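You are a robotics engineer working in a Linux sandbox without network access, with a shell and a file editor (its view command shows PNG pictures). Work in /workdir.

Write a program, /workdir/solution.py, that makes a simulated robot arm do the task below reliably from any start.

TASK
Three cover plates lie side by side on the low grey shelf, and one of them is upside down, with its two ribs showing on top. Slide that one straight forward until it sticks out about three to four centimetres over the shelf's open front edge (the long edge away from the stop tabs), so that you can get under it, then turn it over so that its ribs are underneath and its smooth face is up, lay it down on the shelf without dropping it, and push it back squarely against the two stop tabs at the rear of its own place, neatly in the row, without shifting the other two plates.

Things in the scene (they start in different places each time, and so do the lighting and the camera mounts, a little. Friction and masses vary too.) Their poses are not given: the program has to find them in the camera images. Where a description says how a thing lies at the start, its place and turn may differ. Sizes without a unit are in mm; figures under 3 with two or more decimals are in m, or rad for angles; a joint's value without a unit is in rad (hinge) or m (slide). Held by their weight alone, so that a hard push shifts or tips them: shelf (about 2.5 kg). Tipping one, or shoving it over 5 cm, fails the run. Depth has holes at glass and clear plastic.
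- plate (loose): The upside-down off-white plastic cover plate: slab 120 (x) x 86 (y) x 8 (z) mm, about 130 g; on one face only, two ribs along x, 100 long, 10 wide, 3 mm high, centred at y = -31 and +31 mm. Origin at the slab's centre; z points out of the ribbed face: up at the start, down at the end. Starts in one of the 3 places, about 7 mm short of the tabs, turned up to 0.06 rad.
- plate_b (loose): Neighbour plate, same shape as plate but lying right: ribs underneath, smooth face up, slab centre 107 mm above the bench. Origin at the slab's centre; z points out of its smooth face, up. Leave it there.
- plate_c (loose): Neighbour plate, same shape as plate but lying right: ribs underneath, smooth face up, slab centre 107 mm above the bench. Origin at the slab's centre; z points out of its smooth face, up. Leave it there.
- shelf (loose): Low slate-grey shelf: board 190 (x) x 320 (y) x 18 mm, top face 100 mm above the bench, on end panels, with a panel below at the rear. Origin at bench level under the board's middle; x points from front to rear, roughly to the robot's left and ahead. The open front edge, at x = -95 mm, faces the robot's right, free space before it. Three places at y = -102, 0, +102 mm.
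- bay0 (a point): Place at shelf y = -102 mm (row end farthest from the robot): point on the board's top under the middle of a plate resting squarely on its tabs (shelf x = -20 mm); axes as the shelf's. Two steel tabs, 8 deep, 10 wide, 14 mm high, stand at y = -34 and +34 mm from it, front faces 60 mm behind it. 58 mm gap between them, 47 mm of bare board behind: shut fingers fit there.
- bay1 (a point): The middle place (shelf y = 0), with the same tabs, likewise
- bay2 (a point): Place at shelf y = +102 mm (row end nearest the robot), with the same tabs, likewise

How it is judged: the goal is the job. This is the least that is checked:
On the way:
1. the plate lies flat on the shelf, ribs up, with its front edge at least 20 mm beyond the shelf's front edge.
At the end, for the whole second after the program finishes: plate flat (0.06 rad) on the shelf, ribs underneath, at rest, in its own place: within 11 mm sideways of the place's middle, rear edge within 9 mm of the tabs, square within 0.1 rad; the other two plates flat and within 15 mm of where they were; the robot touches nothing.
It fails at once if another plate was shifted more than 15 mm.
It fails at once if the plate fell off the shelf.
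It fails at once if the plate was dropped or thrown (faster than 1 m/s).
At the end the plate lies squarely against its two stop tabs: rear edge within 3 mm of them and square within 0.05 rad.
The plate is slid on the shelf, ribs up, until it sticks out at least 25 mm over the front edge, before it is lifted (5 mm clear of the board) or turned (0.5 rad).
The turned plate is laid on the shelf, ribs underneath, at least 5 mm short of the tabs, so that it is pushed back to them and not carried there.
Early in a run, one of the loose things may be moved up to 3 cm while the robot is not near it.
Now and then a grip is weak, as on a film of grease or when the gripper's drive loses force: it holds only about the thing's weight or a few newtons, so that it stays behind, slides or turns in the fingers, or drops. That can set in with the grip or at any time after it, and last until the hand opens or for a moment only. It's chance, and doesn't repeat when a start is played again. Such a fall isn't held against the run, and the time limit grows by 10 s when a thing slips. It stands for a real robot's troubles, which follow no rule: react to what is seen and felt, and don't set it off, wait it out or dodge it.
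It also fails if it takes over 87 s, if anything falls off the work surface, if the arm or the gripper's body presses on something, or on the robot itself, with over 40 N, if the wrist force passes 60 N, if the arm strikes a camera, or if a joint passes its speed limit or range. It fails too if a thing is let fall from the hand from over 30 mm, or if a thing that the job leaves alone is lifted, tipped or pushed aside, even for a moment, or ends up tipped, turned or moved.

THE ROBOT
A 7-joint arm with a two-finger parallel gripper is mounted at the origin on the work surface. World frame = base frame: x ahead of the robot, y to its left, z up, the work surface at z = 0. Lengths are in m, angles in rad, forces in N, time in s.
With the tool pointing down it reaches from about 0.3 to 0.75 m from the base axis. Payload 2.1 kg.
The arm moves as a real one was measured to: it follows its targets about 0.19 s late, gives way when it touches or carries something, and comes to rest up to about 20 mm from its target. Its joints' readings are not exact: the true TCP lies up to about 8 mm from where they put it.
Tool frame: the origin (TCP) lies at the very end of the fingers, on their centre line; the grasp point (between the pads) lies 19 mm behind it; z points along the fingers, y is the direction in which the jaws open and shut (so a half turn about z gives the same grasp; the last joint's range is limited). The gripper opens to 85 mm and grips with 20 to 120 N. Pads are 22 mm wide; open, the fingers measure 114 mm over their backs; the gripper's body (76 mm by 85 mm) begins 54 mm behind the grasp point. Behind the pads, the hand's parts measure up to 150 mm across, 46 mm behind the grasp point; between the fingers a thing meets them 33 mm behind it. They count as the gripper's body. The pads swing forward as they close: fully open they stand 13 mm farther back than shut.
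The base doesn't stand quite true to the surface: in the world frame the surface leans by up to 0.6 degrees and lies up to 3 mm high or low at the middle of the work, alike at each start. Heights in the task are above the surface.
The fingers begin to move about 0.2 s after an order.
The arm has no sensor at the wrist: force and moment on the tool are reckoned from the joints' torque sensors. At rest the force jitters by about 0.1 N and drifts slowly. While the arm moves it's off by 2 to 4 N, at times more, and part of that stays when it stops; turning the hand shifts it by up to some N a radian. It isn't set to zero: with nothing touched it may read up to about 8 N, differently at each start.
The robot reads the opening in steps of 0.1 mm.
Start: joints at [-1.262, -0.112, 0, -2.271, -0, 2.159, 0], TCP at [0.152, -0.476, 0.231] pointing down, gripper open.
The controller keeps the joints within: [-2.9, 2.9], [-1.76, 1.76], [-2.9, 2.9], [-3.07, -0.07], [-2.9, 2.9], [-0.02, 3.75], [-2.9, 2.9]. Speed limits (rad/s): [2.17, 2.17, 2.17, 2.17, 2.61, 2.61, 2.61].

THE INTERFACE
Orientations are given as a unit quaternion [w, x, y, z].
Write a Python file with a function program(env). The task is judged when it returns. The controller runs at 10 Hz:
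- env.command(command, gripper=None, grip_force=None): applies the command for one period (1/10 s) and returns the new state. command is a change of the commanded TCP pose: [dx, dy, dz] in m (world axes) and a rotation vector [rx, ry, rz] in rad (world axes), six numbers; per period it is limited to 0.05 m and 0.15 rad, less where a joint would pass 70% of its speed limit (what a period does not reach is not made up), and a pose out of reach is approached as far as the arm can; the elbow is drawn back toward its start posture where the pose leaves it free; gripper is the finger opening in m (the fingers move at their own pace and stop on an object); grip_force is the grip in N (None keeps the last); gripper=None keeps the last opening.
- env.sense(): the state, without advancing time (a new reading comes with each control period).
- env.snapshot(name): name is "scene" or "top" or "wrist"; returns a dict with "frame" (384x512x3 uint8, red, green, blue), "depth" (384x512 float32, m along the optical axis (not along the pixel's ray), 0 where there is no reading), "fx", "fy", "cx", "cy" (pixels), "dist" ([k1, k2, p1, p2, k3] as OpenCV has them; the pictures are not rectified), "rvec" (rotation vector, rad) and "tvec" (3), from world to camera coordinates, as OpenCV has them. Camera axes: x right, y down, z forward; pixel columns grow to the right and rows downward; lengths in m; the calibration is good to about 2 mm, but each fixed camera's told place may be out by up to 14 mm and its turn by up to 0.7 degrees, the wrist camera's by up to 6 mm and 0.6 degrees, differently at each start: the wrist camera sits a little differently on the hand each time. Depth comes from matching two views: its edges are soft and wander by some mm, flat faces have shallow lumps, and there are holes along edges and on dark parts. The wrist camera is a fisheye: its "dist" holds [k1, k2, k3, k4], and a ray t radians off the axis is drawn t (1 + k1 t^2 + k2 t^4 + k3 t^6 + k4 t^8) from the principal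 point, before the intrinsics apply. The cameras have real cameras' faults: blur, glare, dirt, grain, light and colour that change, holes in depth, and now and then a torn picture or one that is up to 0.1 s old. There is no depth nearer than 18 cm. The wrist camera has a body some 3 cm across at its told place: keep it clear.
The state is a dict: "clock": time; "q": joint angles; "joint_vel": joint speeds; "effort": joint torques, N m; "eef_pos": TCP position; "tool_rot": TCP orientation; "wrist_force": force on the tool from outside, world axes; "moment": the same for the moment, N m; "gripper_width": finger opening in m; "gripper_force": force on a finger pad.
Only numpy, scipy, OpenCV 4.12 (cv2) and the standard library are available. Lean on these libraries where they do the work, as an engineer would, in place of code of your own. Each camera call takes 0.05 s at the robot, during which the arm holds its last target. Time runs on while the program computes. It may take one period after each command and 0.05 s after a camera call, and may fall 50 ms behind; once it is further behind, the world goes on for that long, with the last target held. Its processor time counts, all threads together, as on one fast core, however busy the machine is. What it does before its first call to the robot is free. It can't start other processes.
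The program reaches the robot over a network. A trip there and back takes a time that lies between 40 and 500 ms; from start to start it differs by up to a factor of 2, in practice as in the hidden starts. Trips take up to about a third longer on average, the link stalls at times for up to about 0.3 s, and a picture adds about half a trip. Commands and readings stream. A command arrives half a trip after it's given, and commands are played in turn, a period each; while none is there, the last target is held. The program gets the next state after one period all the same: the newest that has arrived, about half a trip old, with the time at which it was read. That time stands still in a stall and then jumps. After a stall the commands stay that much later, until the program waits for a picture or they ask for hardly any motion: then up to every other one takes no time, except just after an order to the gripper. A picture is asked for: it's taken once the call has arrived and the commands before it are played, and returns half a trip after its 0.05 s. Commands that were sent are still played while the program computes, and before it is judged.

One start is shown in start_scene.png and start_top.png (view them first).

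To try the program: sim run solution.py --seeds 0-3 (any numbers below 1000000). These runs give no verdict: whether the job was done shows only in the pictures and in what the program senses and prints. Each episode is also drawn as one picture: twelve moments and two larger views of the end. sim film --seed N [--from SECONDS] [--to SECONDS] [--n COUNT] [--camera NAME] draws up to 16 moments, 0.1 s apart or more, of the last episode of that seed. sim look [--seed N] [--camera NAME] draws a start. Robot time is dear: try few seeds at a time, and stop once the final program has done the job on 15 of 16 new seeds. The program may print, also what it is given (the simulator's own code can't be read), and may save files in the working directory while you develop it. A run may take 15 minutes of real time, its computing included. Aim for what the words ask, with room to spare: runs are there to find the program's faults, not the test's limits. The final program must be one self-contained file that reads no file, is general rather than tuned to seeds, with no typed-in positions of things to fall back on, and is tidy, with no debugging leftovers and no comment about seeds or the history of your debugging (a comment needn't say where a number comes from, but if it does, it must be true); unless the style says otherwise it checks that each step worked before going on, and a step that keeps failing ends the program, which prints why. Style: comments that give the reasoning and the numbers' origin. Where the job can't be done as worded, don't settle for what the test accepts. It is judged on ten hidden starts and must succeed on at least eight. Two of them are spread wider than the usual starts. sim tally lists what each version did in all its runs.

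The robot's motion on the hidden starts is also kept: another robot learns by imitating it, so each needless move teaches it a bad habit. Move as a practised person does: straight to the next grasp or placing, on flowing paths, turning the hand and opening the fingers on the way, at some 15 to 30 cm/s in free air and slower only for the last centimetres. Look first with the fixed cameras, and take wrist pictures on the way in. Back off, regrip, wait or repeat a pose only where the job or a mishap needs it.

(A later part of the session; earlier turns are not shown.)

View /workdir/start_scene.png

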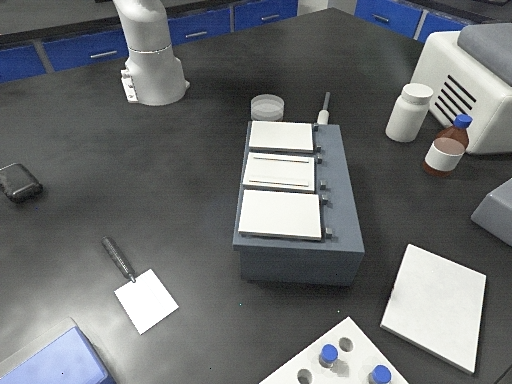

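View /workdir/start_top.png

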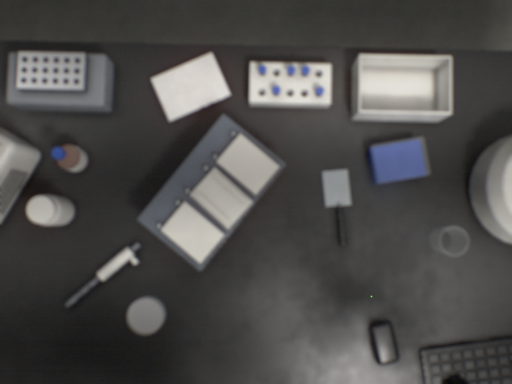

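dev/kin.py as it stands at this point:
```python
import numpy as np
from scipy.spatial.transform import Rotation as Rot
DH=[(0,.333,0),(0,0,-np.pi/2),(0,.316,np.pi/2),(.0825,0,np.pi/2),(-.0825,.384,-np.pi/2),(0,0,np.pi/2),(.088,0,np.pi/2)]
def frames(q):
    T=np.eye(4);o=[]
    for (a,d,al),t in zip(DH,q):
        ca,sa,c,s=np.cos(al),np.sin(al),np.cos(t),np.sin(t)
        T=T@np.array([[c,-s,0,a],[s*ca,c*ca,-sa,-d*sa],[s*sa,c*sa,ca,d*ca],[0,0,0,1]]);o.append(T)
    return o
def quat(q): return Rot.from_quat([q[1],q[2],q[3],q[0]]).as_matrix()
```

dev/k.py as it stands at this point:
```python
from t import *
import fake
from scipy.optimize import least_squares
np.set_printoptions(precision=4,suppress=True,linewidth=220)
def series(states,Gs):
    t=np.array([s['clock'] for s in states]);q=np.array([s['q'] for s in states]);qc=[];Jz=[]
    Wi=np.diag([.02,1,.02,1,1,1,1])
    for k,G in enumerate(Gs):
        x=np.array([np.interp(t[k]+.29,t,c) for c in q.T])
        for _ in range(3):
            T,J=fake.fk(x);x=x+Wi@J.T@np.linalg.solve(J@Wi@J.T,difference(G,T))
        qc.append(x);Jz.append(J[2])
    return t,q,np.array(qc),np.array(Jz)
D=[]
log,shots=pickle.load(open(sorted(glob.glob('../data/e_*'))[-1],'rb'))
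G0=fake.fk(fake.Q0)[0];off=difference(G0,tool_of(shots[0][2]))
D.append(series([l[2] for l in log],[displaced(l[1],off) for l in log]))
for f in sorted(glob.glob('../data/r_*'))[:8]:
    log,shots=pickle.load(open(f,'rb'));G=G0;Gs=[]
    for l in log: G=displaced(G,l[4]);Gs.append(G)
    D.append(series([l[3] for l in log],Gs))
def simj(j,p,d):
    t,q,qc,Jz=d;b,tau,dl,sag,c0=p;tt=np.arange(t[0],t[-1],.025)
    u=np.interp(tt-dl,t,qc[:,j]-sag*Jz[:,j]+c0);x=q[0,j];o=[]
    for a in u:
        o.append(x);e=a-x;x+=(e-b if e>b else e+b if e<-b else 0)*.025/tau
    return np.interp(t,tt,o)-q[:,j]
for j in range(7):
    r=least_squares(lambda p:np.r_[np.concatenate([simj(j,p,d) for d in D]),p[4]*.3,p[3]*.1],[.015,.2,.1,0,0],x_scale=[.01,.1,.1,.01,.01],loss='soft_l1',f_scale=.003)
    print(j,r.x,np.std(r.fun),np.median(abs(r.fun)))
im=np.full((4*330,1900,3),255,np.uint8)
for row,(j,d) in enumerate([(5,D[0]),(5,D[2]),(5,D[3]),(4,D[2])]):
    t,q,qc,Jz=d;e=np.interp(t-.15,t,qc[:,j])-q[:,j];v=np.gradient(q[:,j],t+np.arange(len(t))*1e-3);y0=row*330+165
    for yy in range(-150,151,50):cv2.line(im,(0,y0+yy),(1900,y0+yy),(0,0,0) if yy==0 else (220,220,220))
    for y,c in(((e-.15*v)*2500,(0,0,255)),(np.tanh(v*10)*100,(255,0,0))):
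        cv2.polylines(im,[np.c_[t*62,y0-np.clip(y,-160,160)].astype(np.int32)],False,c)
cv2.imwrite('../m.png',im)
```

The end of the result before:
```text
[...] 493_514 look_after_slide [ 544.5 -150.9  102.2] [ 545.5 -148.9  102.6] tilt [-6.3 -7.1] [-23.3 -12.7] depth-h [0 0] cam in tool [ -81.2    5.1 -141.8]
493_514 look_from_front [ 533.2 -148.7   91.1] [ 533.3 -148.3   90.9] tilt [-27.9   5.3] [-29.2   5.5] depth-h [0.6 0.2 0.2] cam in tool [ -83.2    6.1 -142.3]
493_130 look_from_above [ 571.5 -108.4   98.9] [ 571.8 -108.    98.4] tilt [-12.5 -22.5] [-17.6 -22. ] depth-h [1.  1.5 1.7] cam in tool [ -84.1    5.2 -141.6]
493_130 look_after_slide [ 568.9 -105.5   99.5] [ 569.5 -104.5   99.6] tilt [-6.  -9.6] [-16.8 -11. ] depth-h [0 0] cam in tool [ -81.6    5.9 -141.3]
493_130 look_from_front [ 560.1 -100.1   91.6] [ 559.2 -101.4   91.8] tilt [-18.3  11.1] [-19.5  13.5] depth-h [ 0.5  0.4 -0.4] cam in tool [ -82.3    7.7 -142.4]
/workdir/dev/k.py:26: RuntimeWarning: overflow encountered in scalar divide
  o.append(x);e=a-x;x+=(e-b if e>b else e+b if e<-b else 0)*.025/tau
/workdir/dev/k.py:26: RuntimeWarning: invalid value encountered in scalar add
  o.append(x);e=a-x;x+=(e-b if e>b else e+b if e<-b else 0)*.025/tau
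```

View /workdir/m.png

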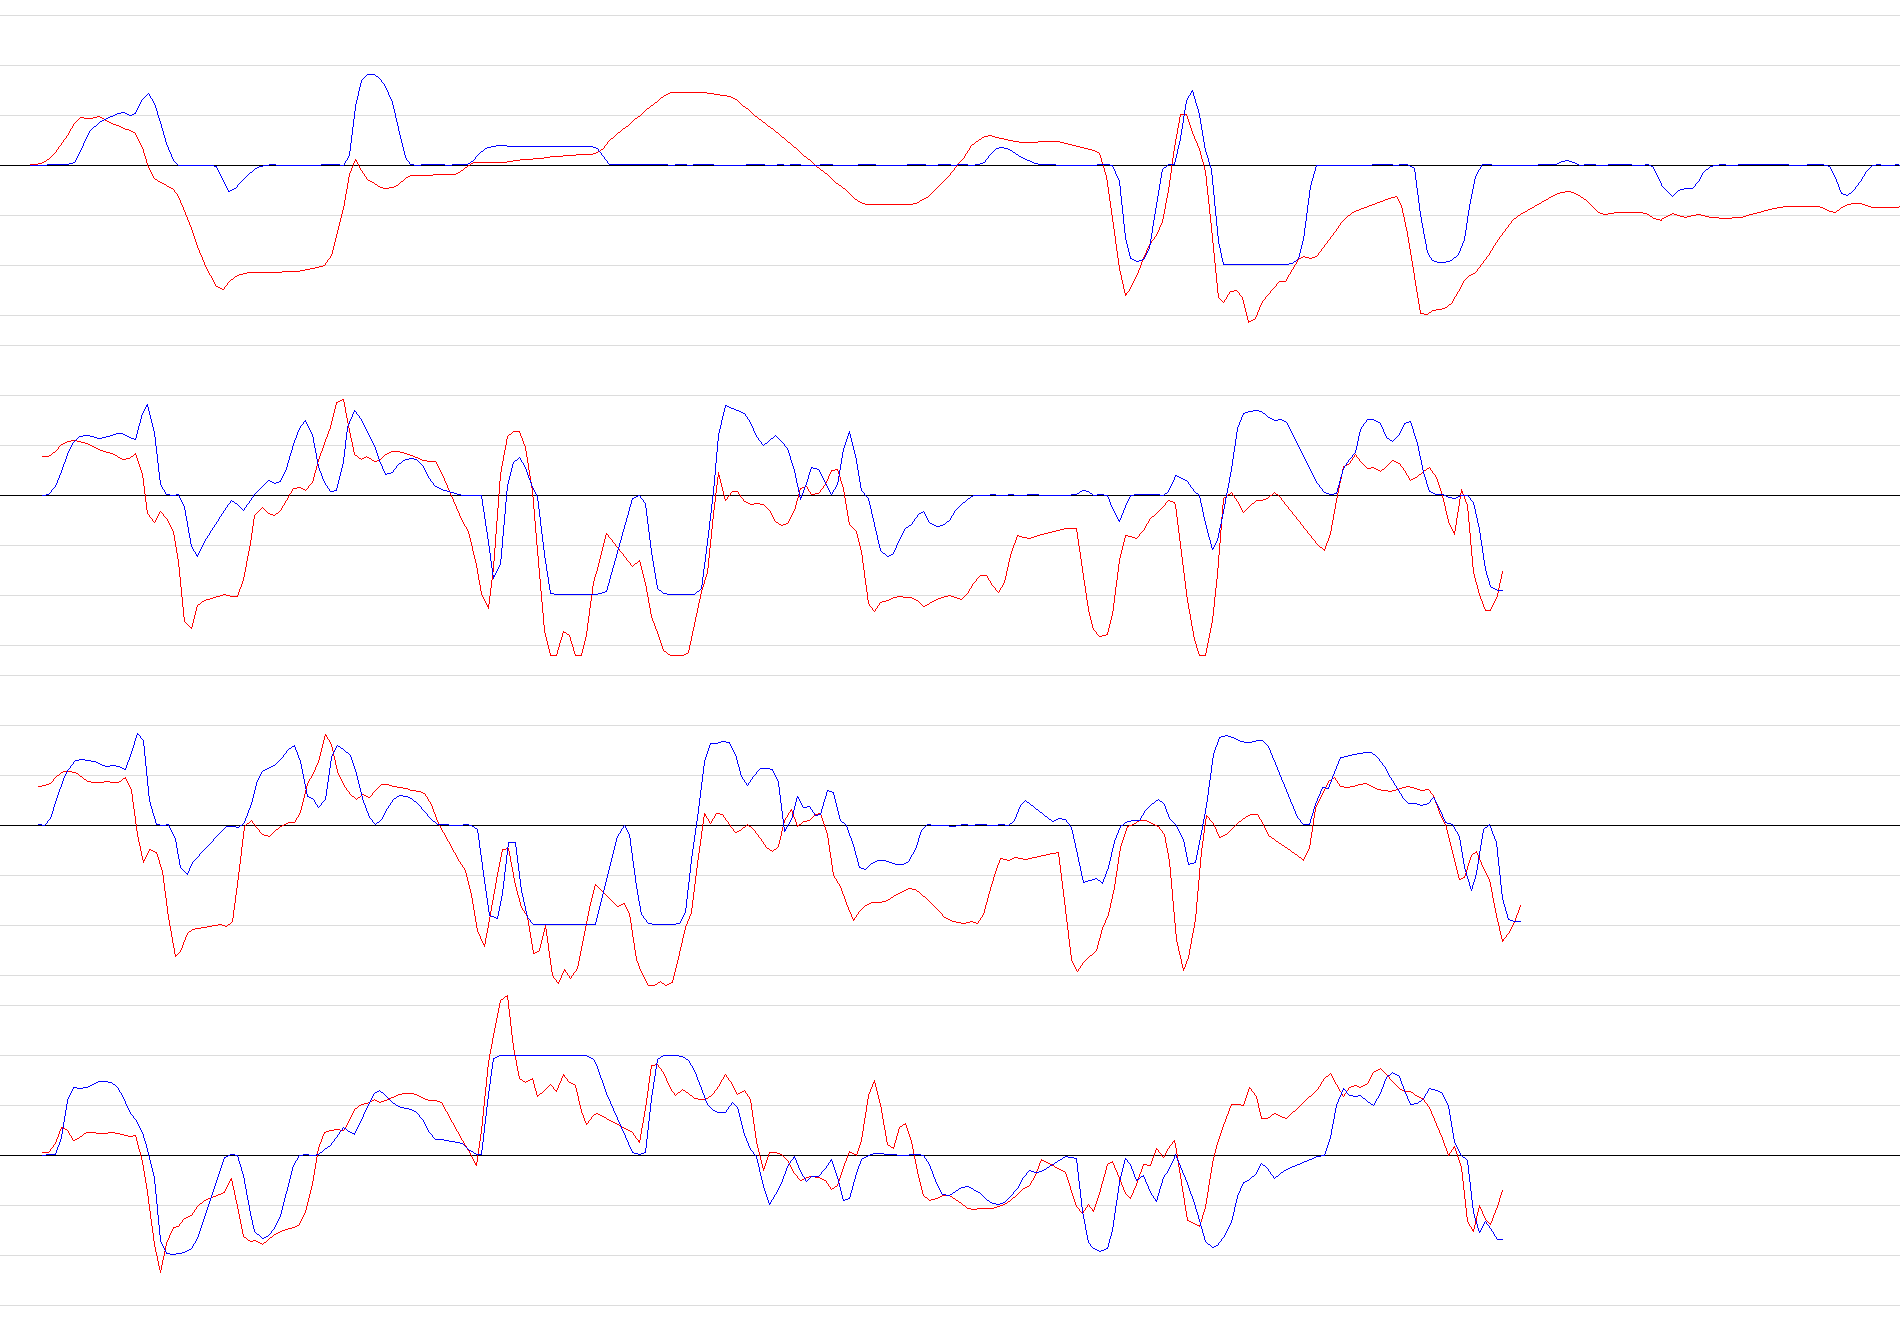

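```bash
cd /workdir/dev; cat > m.py <<'E'
src=open('k.py').read().split('def simj')[0];exec(src)
W=1900;im=np.full((7*280,W,3),255,np.uint8)
t,q,qc,Jz=D[3]
log,shots=load('493_514');v=np.array([l[3]['joint_vel'] for l in log])
for j in range(7):
    e=np.interp(t-.15,t,qc[:,j])-q[:,j];y0=j*280+140
    for yy in range(-100,101,50):cv2.line(im,(0,y0+yy),(W,y0+yy),(0,0,0) if yy==0 else (220,220,220))
    for y,c in((e*2500,(0,0,255)),(v[:,j]*500,(255,0,0))):
        cv2.polylines(im,[np.c_[t*76,y0-np.clip(y,-138,138)].astype(np.int32)],False,c)
cv2.imwrite('../m.png',im)
np.set_printoptions(precision=0)
for i in range(len(t)):
    if 4.3<t[i]<5.6 or 11.8<t[i]<12.9: print('%.2f'%t[i],(qc[i]-q[i])*1000,v[i]*1000)
E
python3 m.py
```

View /workdir/m.png

```text
4.34 [ 62. 114. -30.  97. -45.  20.  69.] [244. 361. -97. 261. -90.  67. 175.]
4.45 [ 50.  86. -33.  67. -35.  25.  52.] [ 221.  336. -108.  243.  -60.   71.  127.]
4.55 [ 40.  65. -33.  43. -30.  31.  42.] [ 184.  277. -117.  178.  -28.   82.   72.]
4.66 [ 34.  47. -31.  26. -27.  33.  37.] [ 138.  197. -122.   88.   -1.  101.   18.]
4.75 [ 30.  40. -29. -20. -22.  32.  36.] [ 110.  143. -121.   31.   -1.  111.   -0.]
4.85 [ 27.  30. -24. -25. -11.  28.  36.] [  96.  106. -115.    0.   -0.  108.    0.]
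4.96 [ 22.  20. -18. -26.   1.  30.  26.] [ 93. 130. -98. -51.  -1.   6.   1.]
5.05 [ 19.  10. -14. -22.   9.  36.  18.] [ 84. 136. -83. -86.  -1.  69.  24.]
5.14 [ 19.  -1. -14. -24.   9.  46.  11.] [ 61.   1. -61.  -3.  -1.   4.   1.]
5.25 [ 19.  -9. -15. -25.  12.  52.  -3.] [ 49.  -1. -47.   1.  -0.   3.   1.]
5.35 [ 18. -17. -16. -26.  17.  50. -15.] [ 65.   1. -61.  -6.  -0.  96.   1.]
5.44 [ 16. -30. -16. -28.  21.  44. -24.] [ 68.   0. -59. -12.   1. 113.   0.]
5.54 [ 12. -35. -18. -32.  27.  36. -31.] [ 60.   0. -53. -12.   8.  93.   0.]
11.86 [-12. -50.   9. -53.  -6.  15.  40.] [-31. -48. 104. -67.   0.  96.  31.]
11.96 [-15. -36.   7. -50.  -9.  12.  36.] [-17. -36.  26. -69.  -3.  41.  63.]
12.06 [-19. -21.  11. -45.  -5.  13.   1.] [-39. -14.  27. -62. -38.  43.  29.]
12.15 [-19.  -0.  13. -39.  -8.  12. -17.] [-58.  -0.  36. -68. -40.  51.  28.]
12.26 [-19.   2.  16. -27.  -8.   9. -20.] [-70.   1.  53. -93. -25.  72.   0.]
12.37 [-20.   3.  21.  21.  -9.   7.  -7.] [-59.  16.  51. -87. -54.  65.  -0.]
12.46 [-26.   3.  27.  26. -12.   8.   7.] [-55.  55.  61. -40. -36.  55.  -0.]
12.55 [-24.  -0.  25.  27. -13.   4.  18.] [-70.  25.  78.  15.   2.  43. -24.]
12.65 [-18.  -0.  18.  20. -13.   3.  32.] [-87.  -2.  85. 102. -15.  10.  -0.]
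12.76 [ -7.   1.   7.  10. -11.   9.  36.] [-79.   5.  84.  66. -64. 149.   3.]
12.86 [ -6.   1.   8.  -2. -11.   7.  36.] [-23.   4.  12.  -2.  -7.   8.  27.]
```

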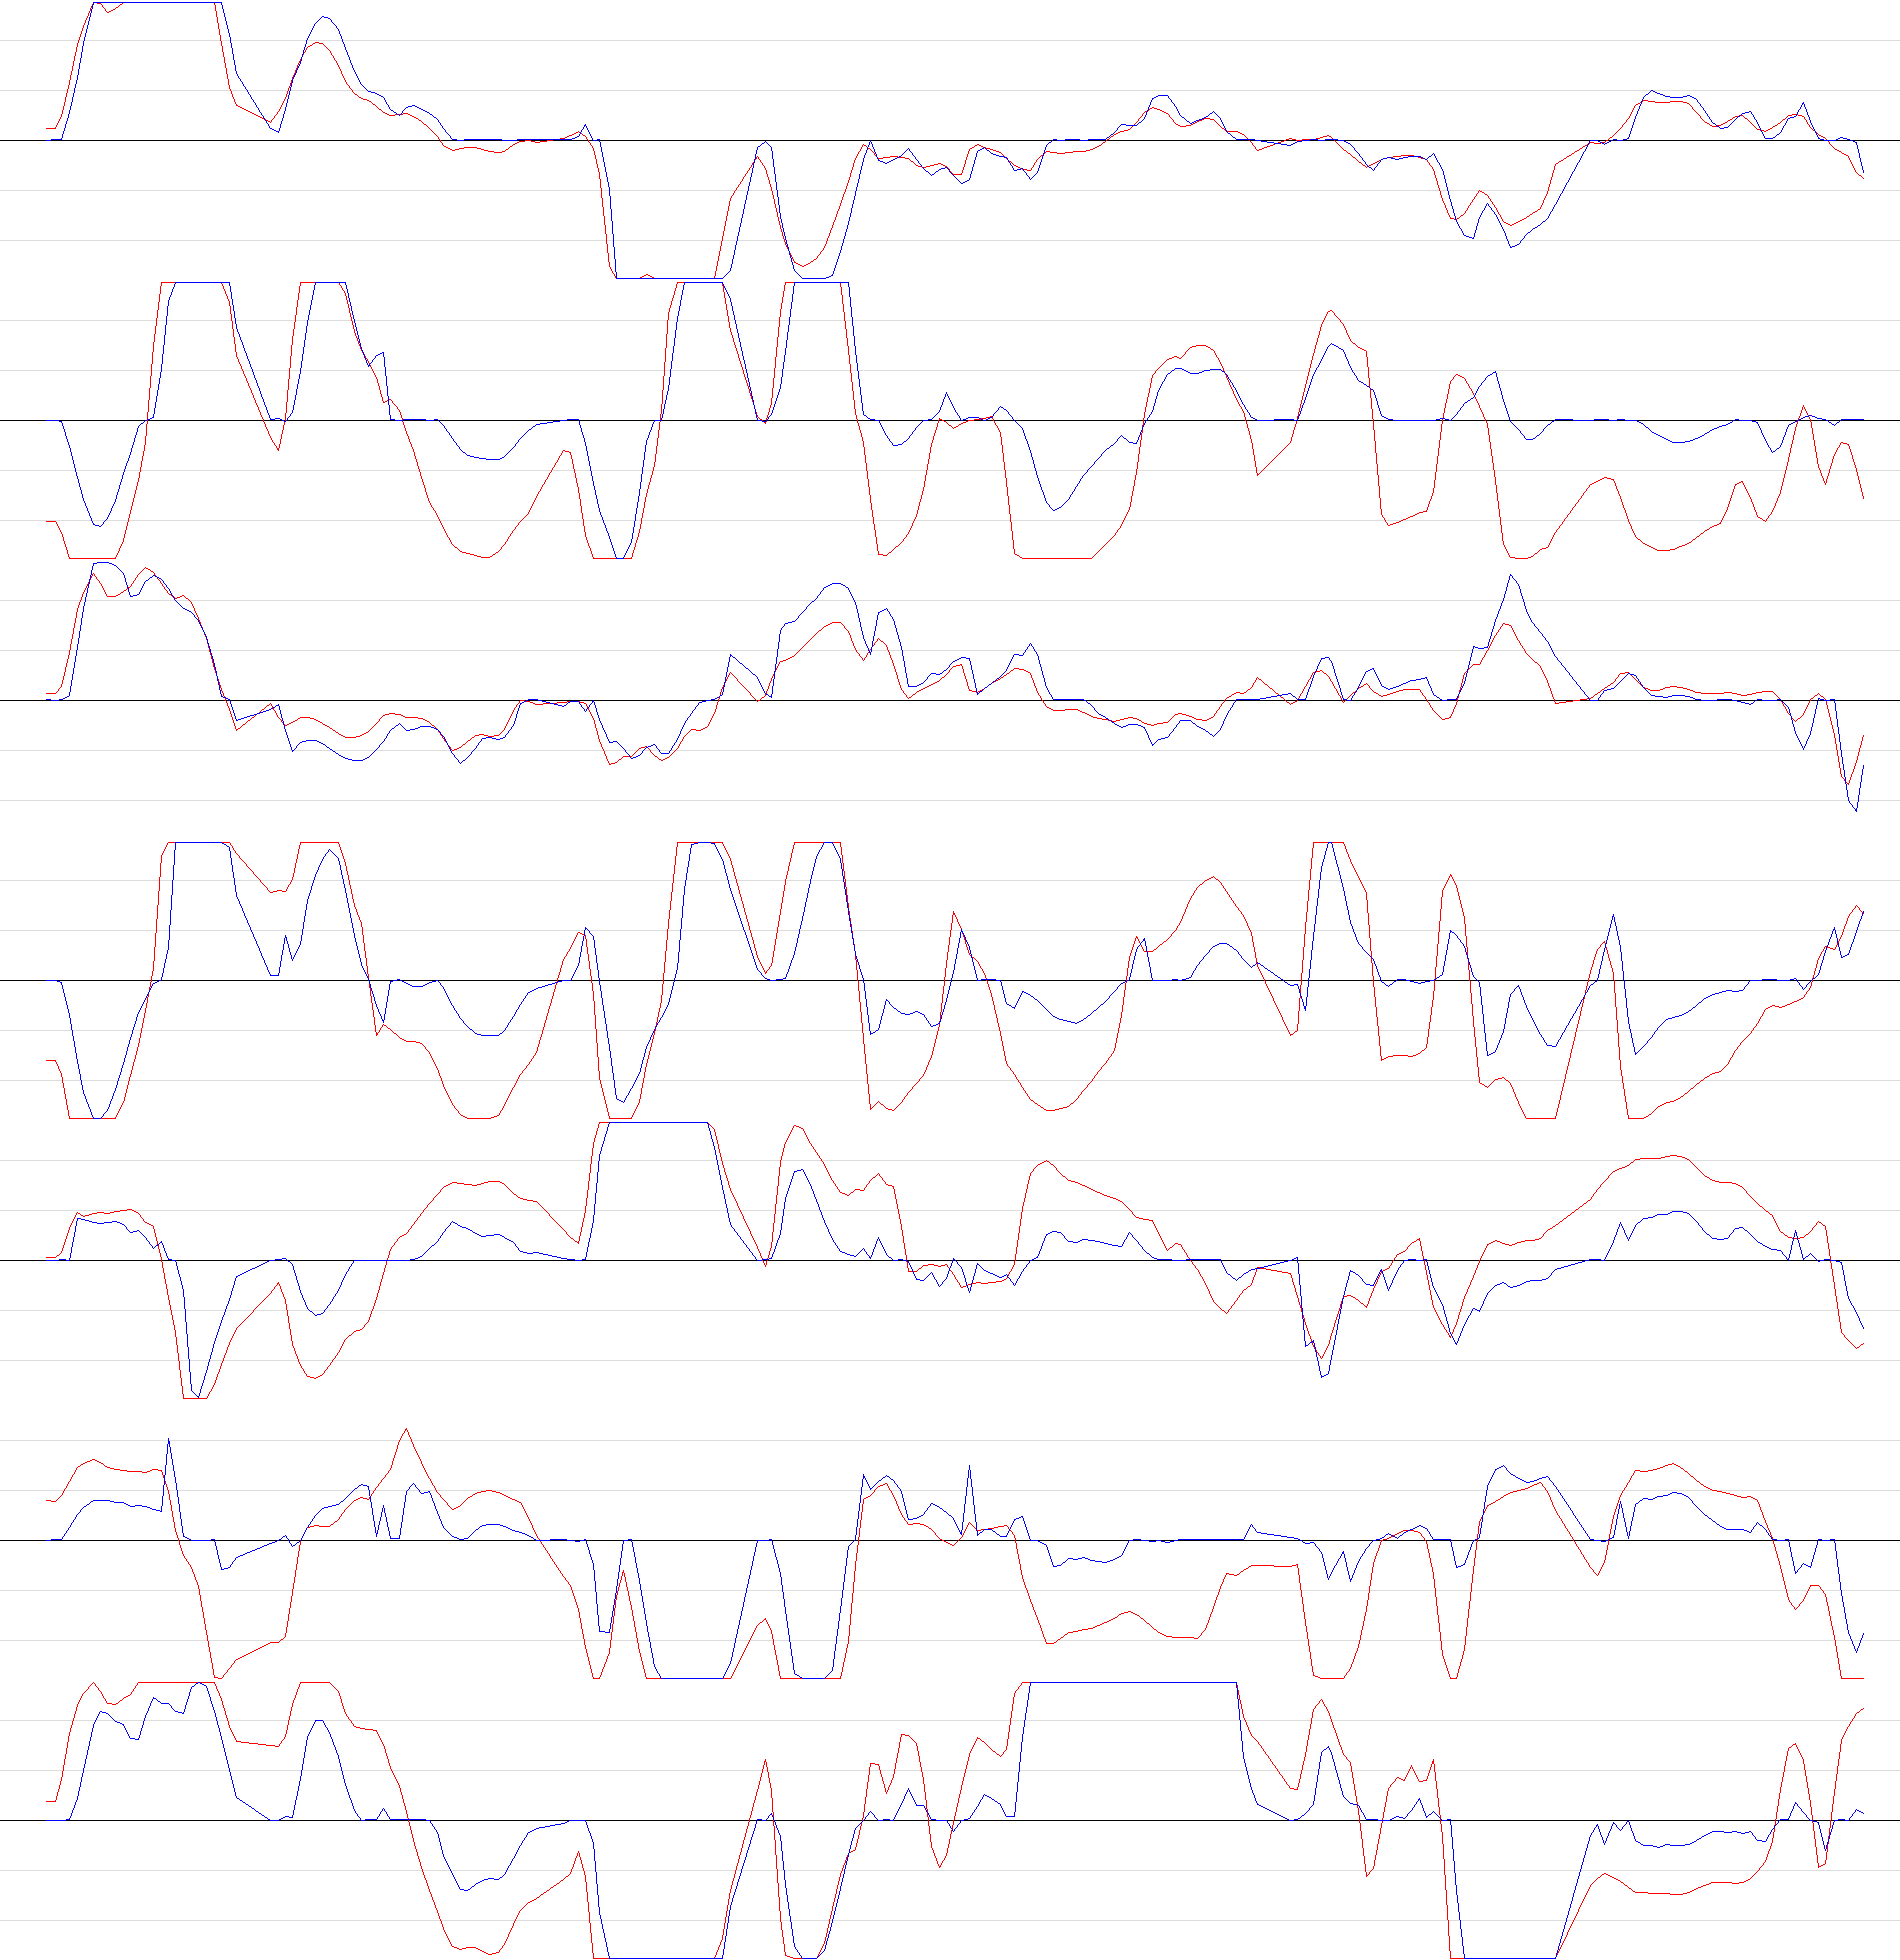

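```bash
cd /workdir/dev; cat > n.py <<'E'
exec(open('k.py').read().split('def simj')[0])
from kin import frames
V=[np.array([l[2]['joint_vel'] for l in pickle.load(open(sorted(glob.glob('../data/e_*'))[-1],'rb'))[0]])]+[np.array([l[3]['joint_vel'] for l in pickle.load(open(f,'rb'))[0]]) for f in sorted(glob.glob('../data/r_*'))[:8]]
S=[]
for (t,q,qc,_),v in zip(D,V):
    Js=np.array([fake.fk(a)[1] for a in q]);Z=np.array([frames(a)[-1][:3,2] for a in q]);N=np.array([np.linalg.svd(J)[2][-1] for J in Js])
    a=np.gradient(v,axis=0)*10;ok=np.r_[False,False,np.diff(t)[1:]<.16]&np.r_[False,np.diff(t)<.16]&(abs(v).max(1)<.45)&(abs(a).max(1)<.8)
    ok[2:]&=np.diff(t)[:-1]<.16
    S.append((t,q,qc,v,Js,Z,N,ok))
def res(p,full=False):
    kx,kr,dx,dr,L,dl,fz=p[:7];kq=np.r_[p[7:13],10];dq=p[13:20];tf=p[20:27];o=[];F=[]
    for t,q,qc,v,Js,Z,N,ok in S:
        e=np.array([np.interp(t-dl,t,c) for c in qc.T]).T-q
        J=Js.copy();J[:,:3]+=np.cross(Js[:,3:].transpose(0,2,1),-L*Z[:,None]).transpose(0,2,1)
        K=np.einsum('nij,i,nik->njk',J,np.repeat([kx,kr],3),J)+np.diag(kq);Dm=np.einsum('nij,i,nik->njk',J,np.repeat([dx,dr],3),J)+np.diag(dq)
        tau=np.einsum('njk,nk->nj',K,e)-np.einsum('njk,nk->nj',Dm,v)-fz*J[:,2]
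        m=(abs(v)>.015)*ok[:,None];r=(tau-tf*np.sign(v))*m;n=N*kq*m
        al=(r*n).sum(1)/((n*n).sum(1)+1);r=r-al[:,None]*n;o.append(r[m]);F.append((tau-al[:,None]*N*kq,v,r,m))
    return F if full else np.r_[np.concatenate(o),(np.r_[p[7:13]]-[40,30,50,25,35,25])*.1]
p0=np.r_[400,15,37,2,.17,.13,0,40,30,50,25,35,25,4,6,5,5,3,2,1,[.5]*7]
r=least_squares(res,p0,x_scale=np.abs(p0)+.05,loss='soft_l1',f_scale=.1);p=r.x
np.set_printoptions(precision=3);print(p[:7],p[7:13],p[13:20],p[20:],np.std(r.fun),np.median(abs(r.fun)));np.save('plant.npy',p)
tau,v,_,_=res(p,True)[3];t=S[3][0];W=1900;im=np.full((7*200,W,3),255,np.uint8)
for j in range(7):
    y0=j*200+100
    for yy in(-50,0,50):cv2.line(im,(0,y0+yy),(W,y0+yy),(0,0,0) if yy==0 else (220,220,220))
    for y,c in((tau[:,j]/p[20+j]*50,(0,0,255)),(v[:,j]*300,(255,0,0))):
        cv2.polylines(im,[np.c_[t*76,y0-np.clip(y,-98,98)].astype(np.int32)],False,c)
cv2.imwrite('../m.png',im)
E
python3 n.py
```

View /workdir/m.png

```text
[-0.043  0.342 -0.008  0.057 -2.652  0.233  0.001] [ 0.279  0.145 50.001  0.348  0.491  0.252] [ 0.006  0.019 -4.708  0.055  0.04   0.027  1.081] [0.    0.004 0.536 0.008 0.008 0.003 0.264] 0.16558061559023762 0.002317213308045893
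```

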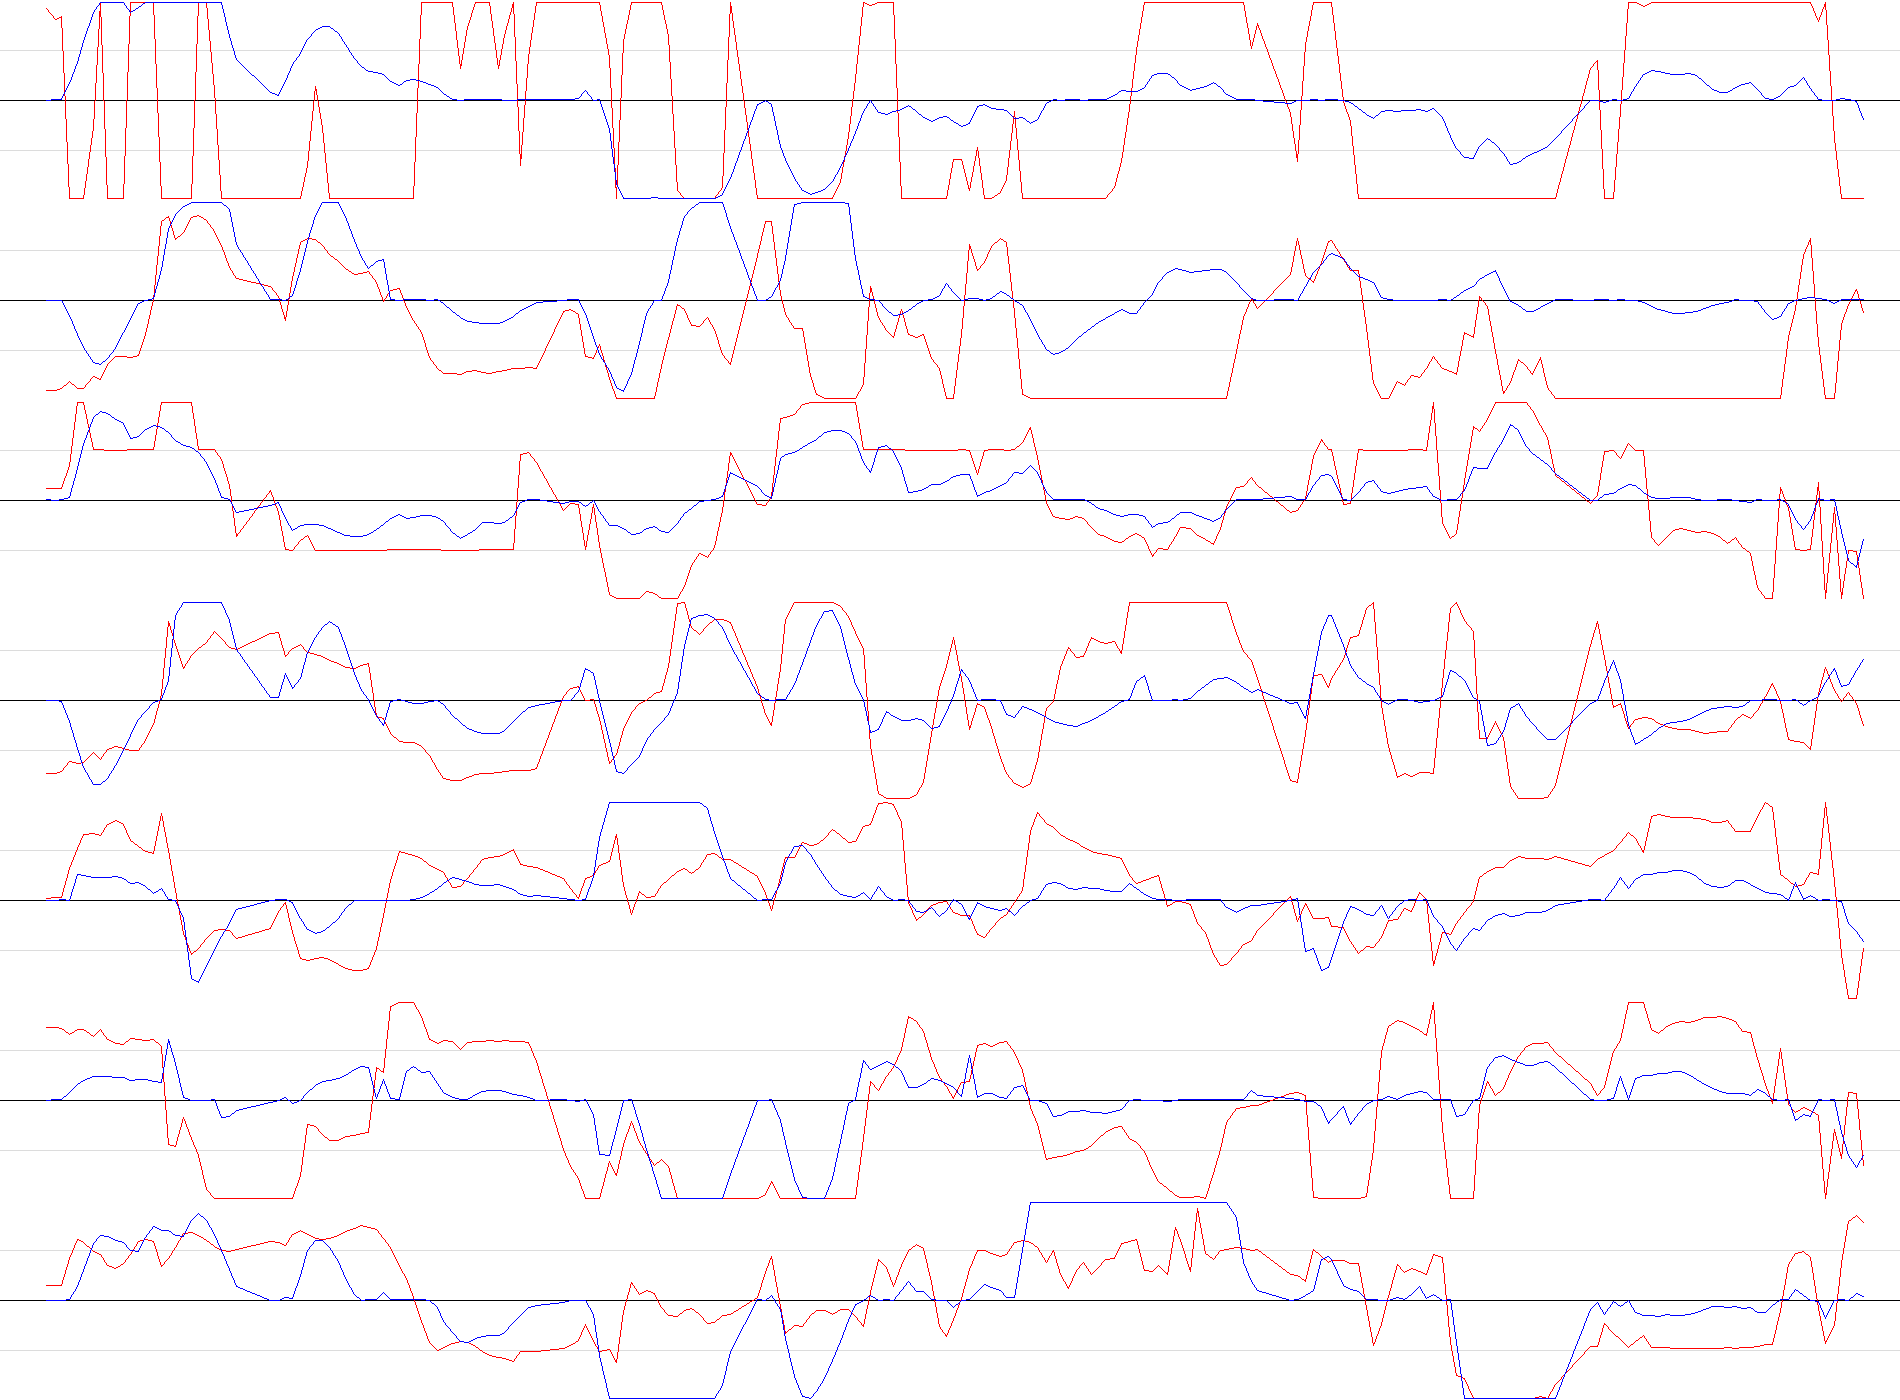

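```bash
cd /workdir/dev; python3 - <<'E'
s=open('n.py').read()
s=s.replace("-fz*J[:,2]","-fz*J[:,2]-p[27:34]").replace("[.5]*7]","[.5]*7,[0]*7]")
s=s.replace("r=least_squares(res,p0,x_scale=np.abs(p0)+.05,loss='soft_l1',f_scale=.1);p=r.x","""free=np.r_[1,4,5,6,13:34]
def P(x): p=p0.copy();p[free]=x;return p
r=least_squares(lambda x:res(P(x)),p0[free],x_scale=np.abs(p0[free])+.05,loss='soft_l1',f_scale=.1);p=P(r.x)""")
open('n.py','w').write(s)
E
python3 n.py
```

View /workdir/m.png

```text
[400.     11.152  37.      2.      0.19    0.242   2.836] [40. 30. 50. 25. 35. 25.] [-4.076  5.243 -3.983  3.45   1.07   1.392  1.927] [ 1.384  1.236  1.117  1.1    0.901  0.646  0.4   -0.226 -0.299  0.468 -0.152 -0.109 -0.346  0.068] 0.41917871240195664 0.11871033886615834
```

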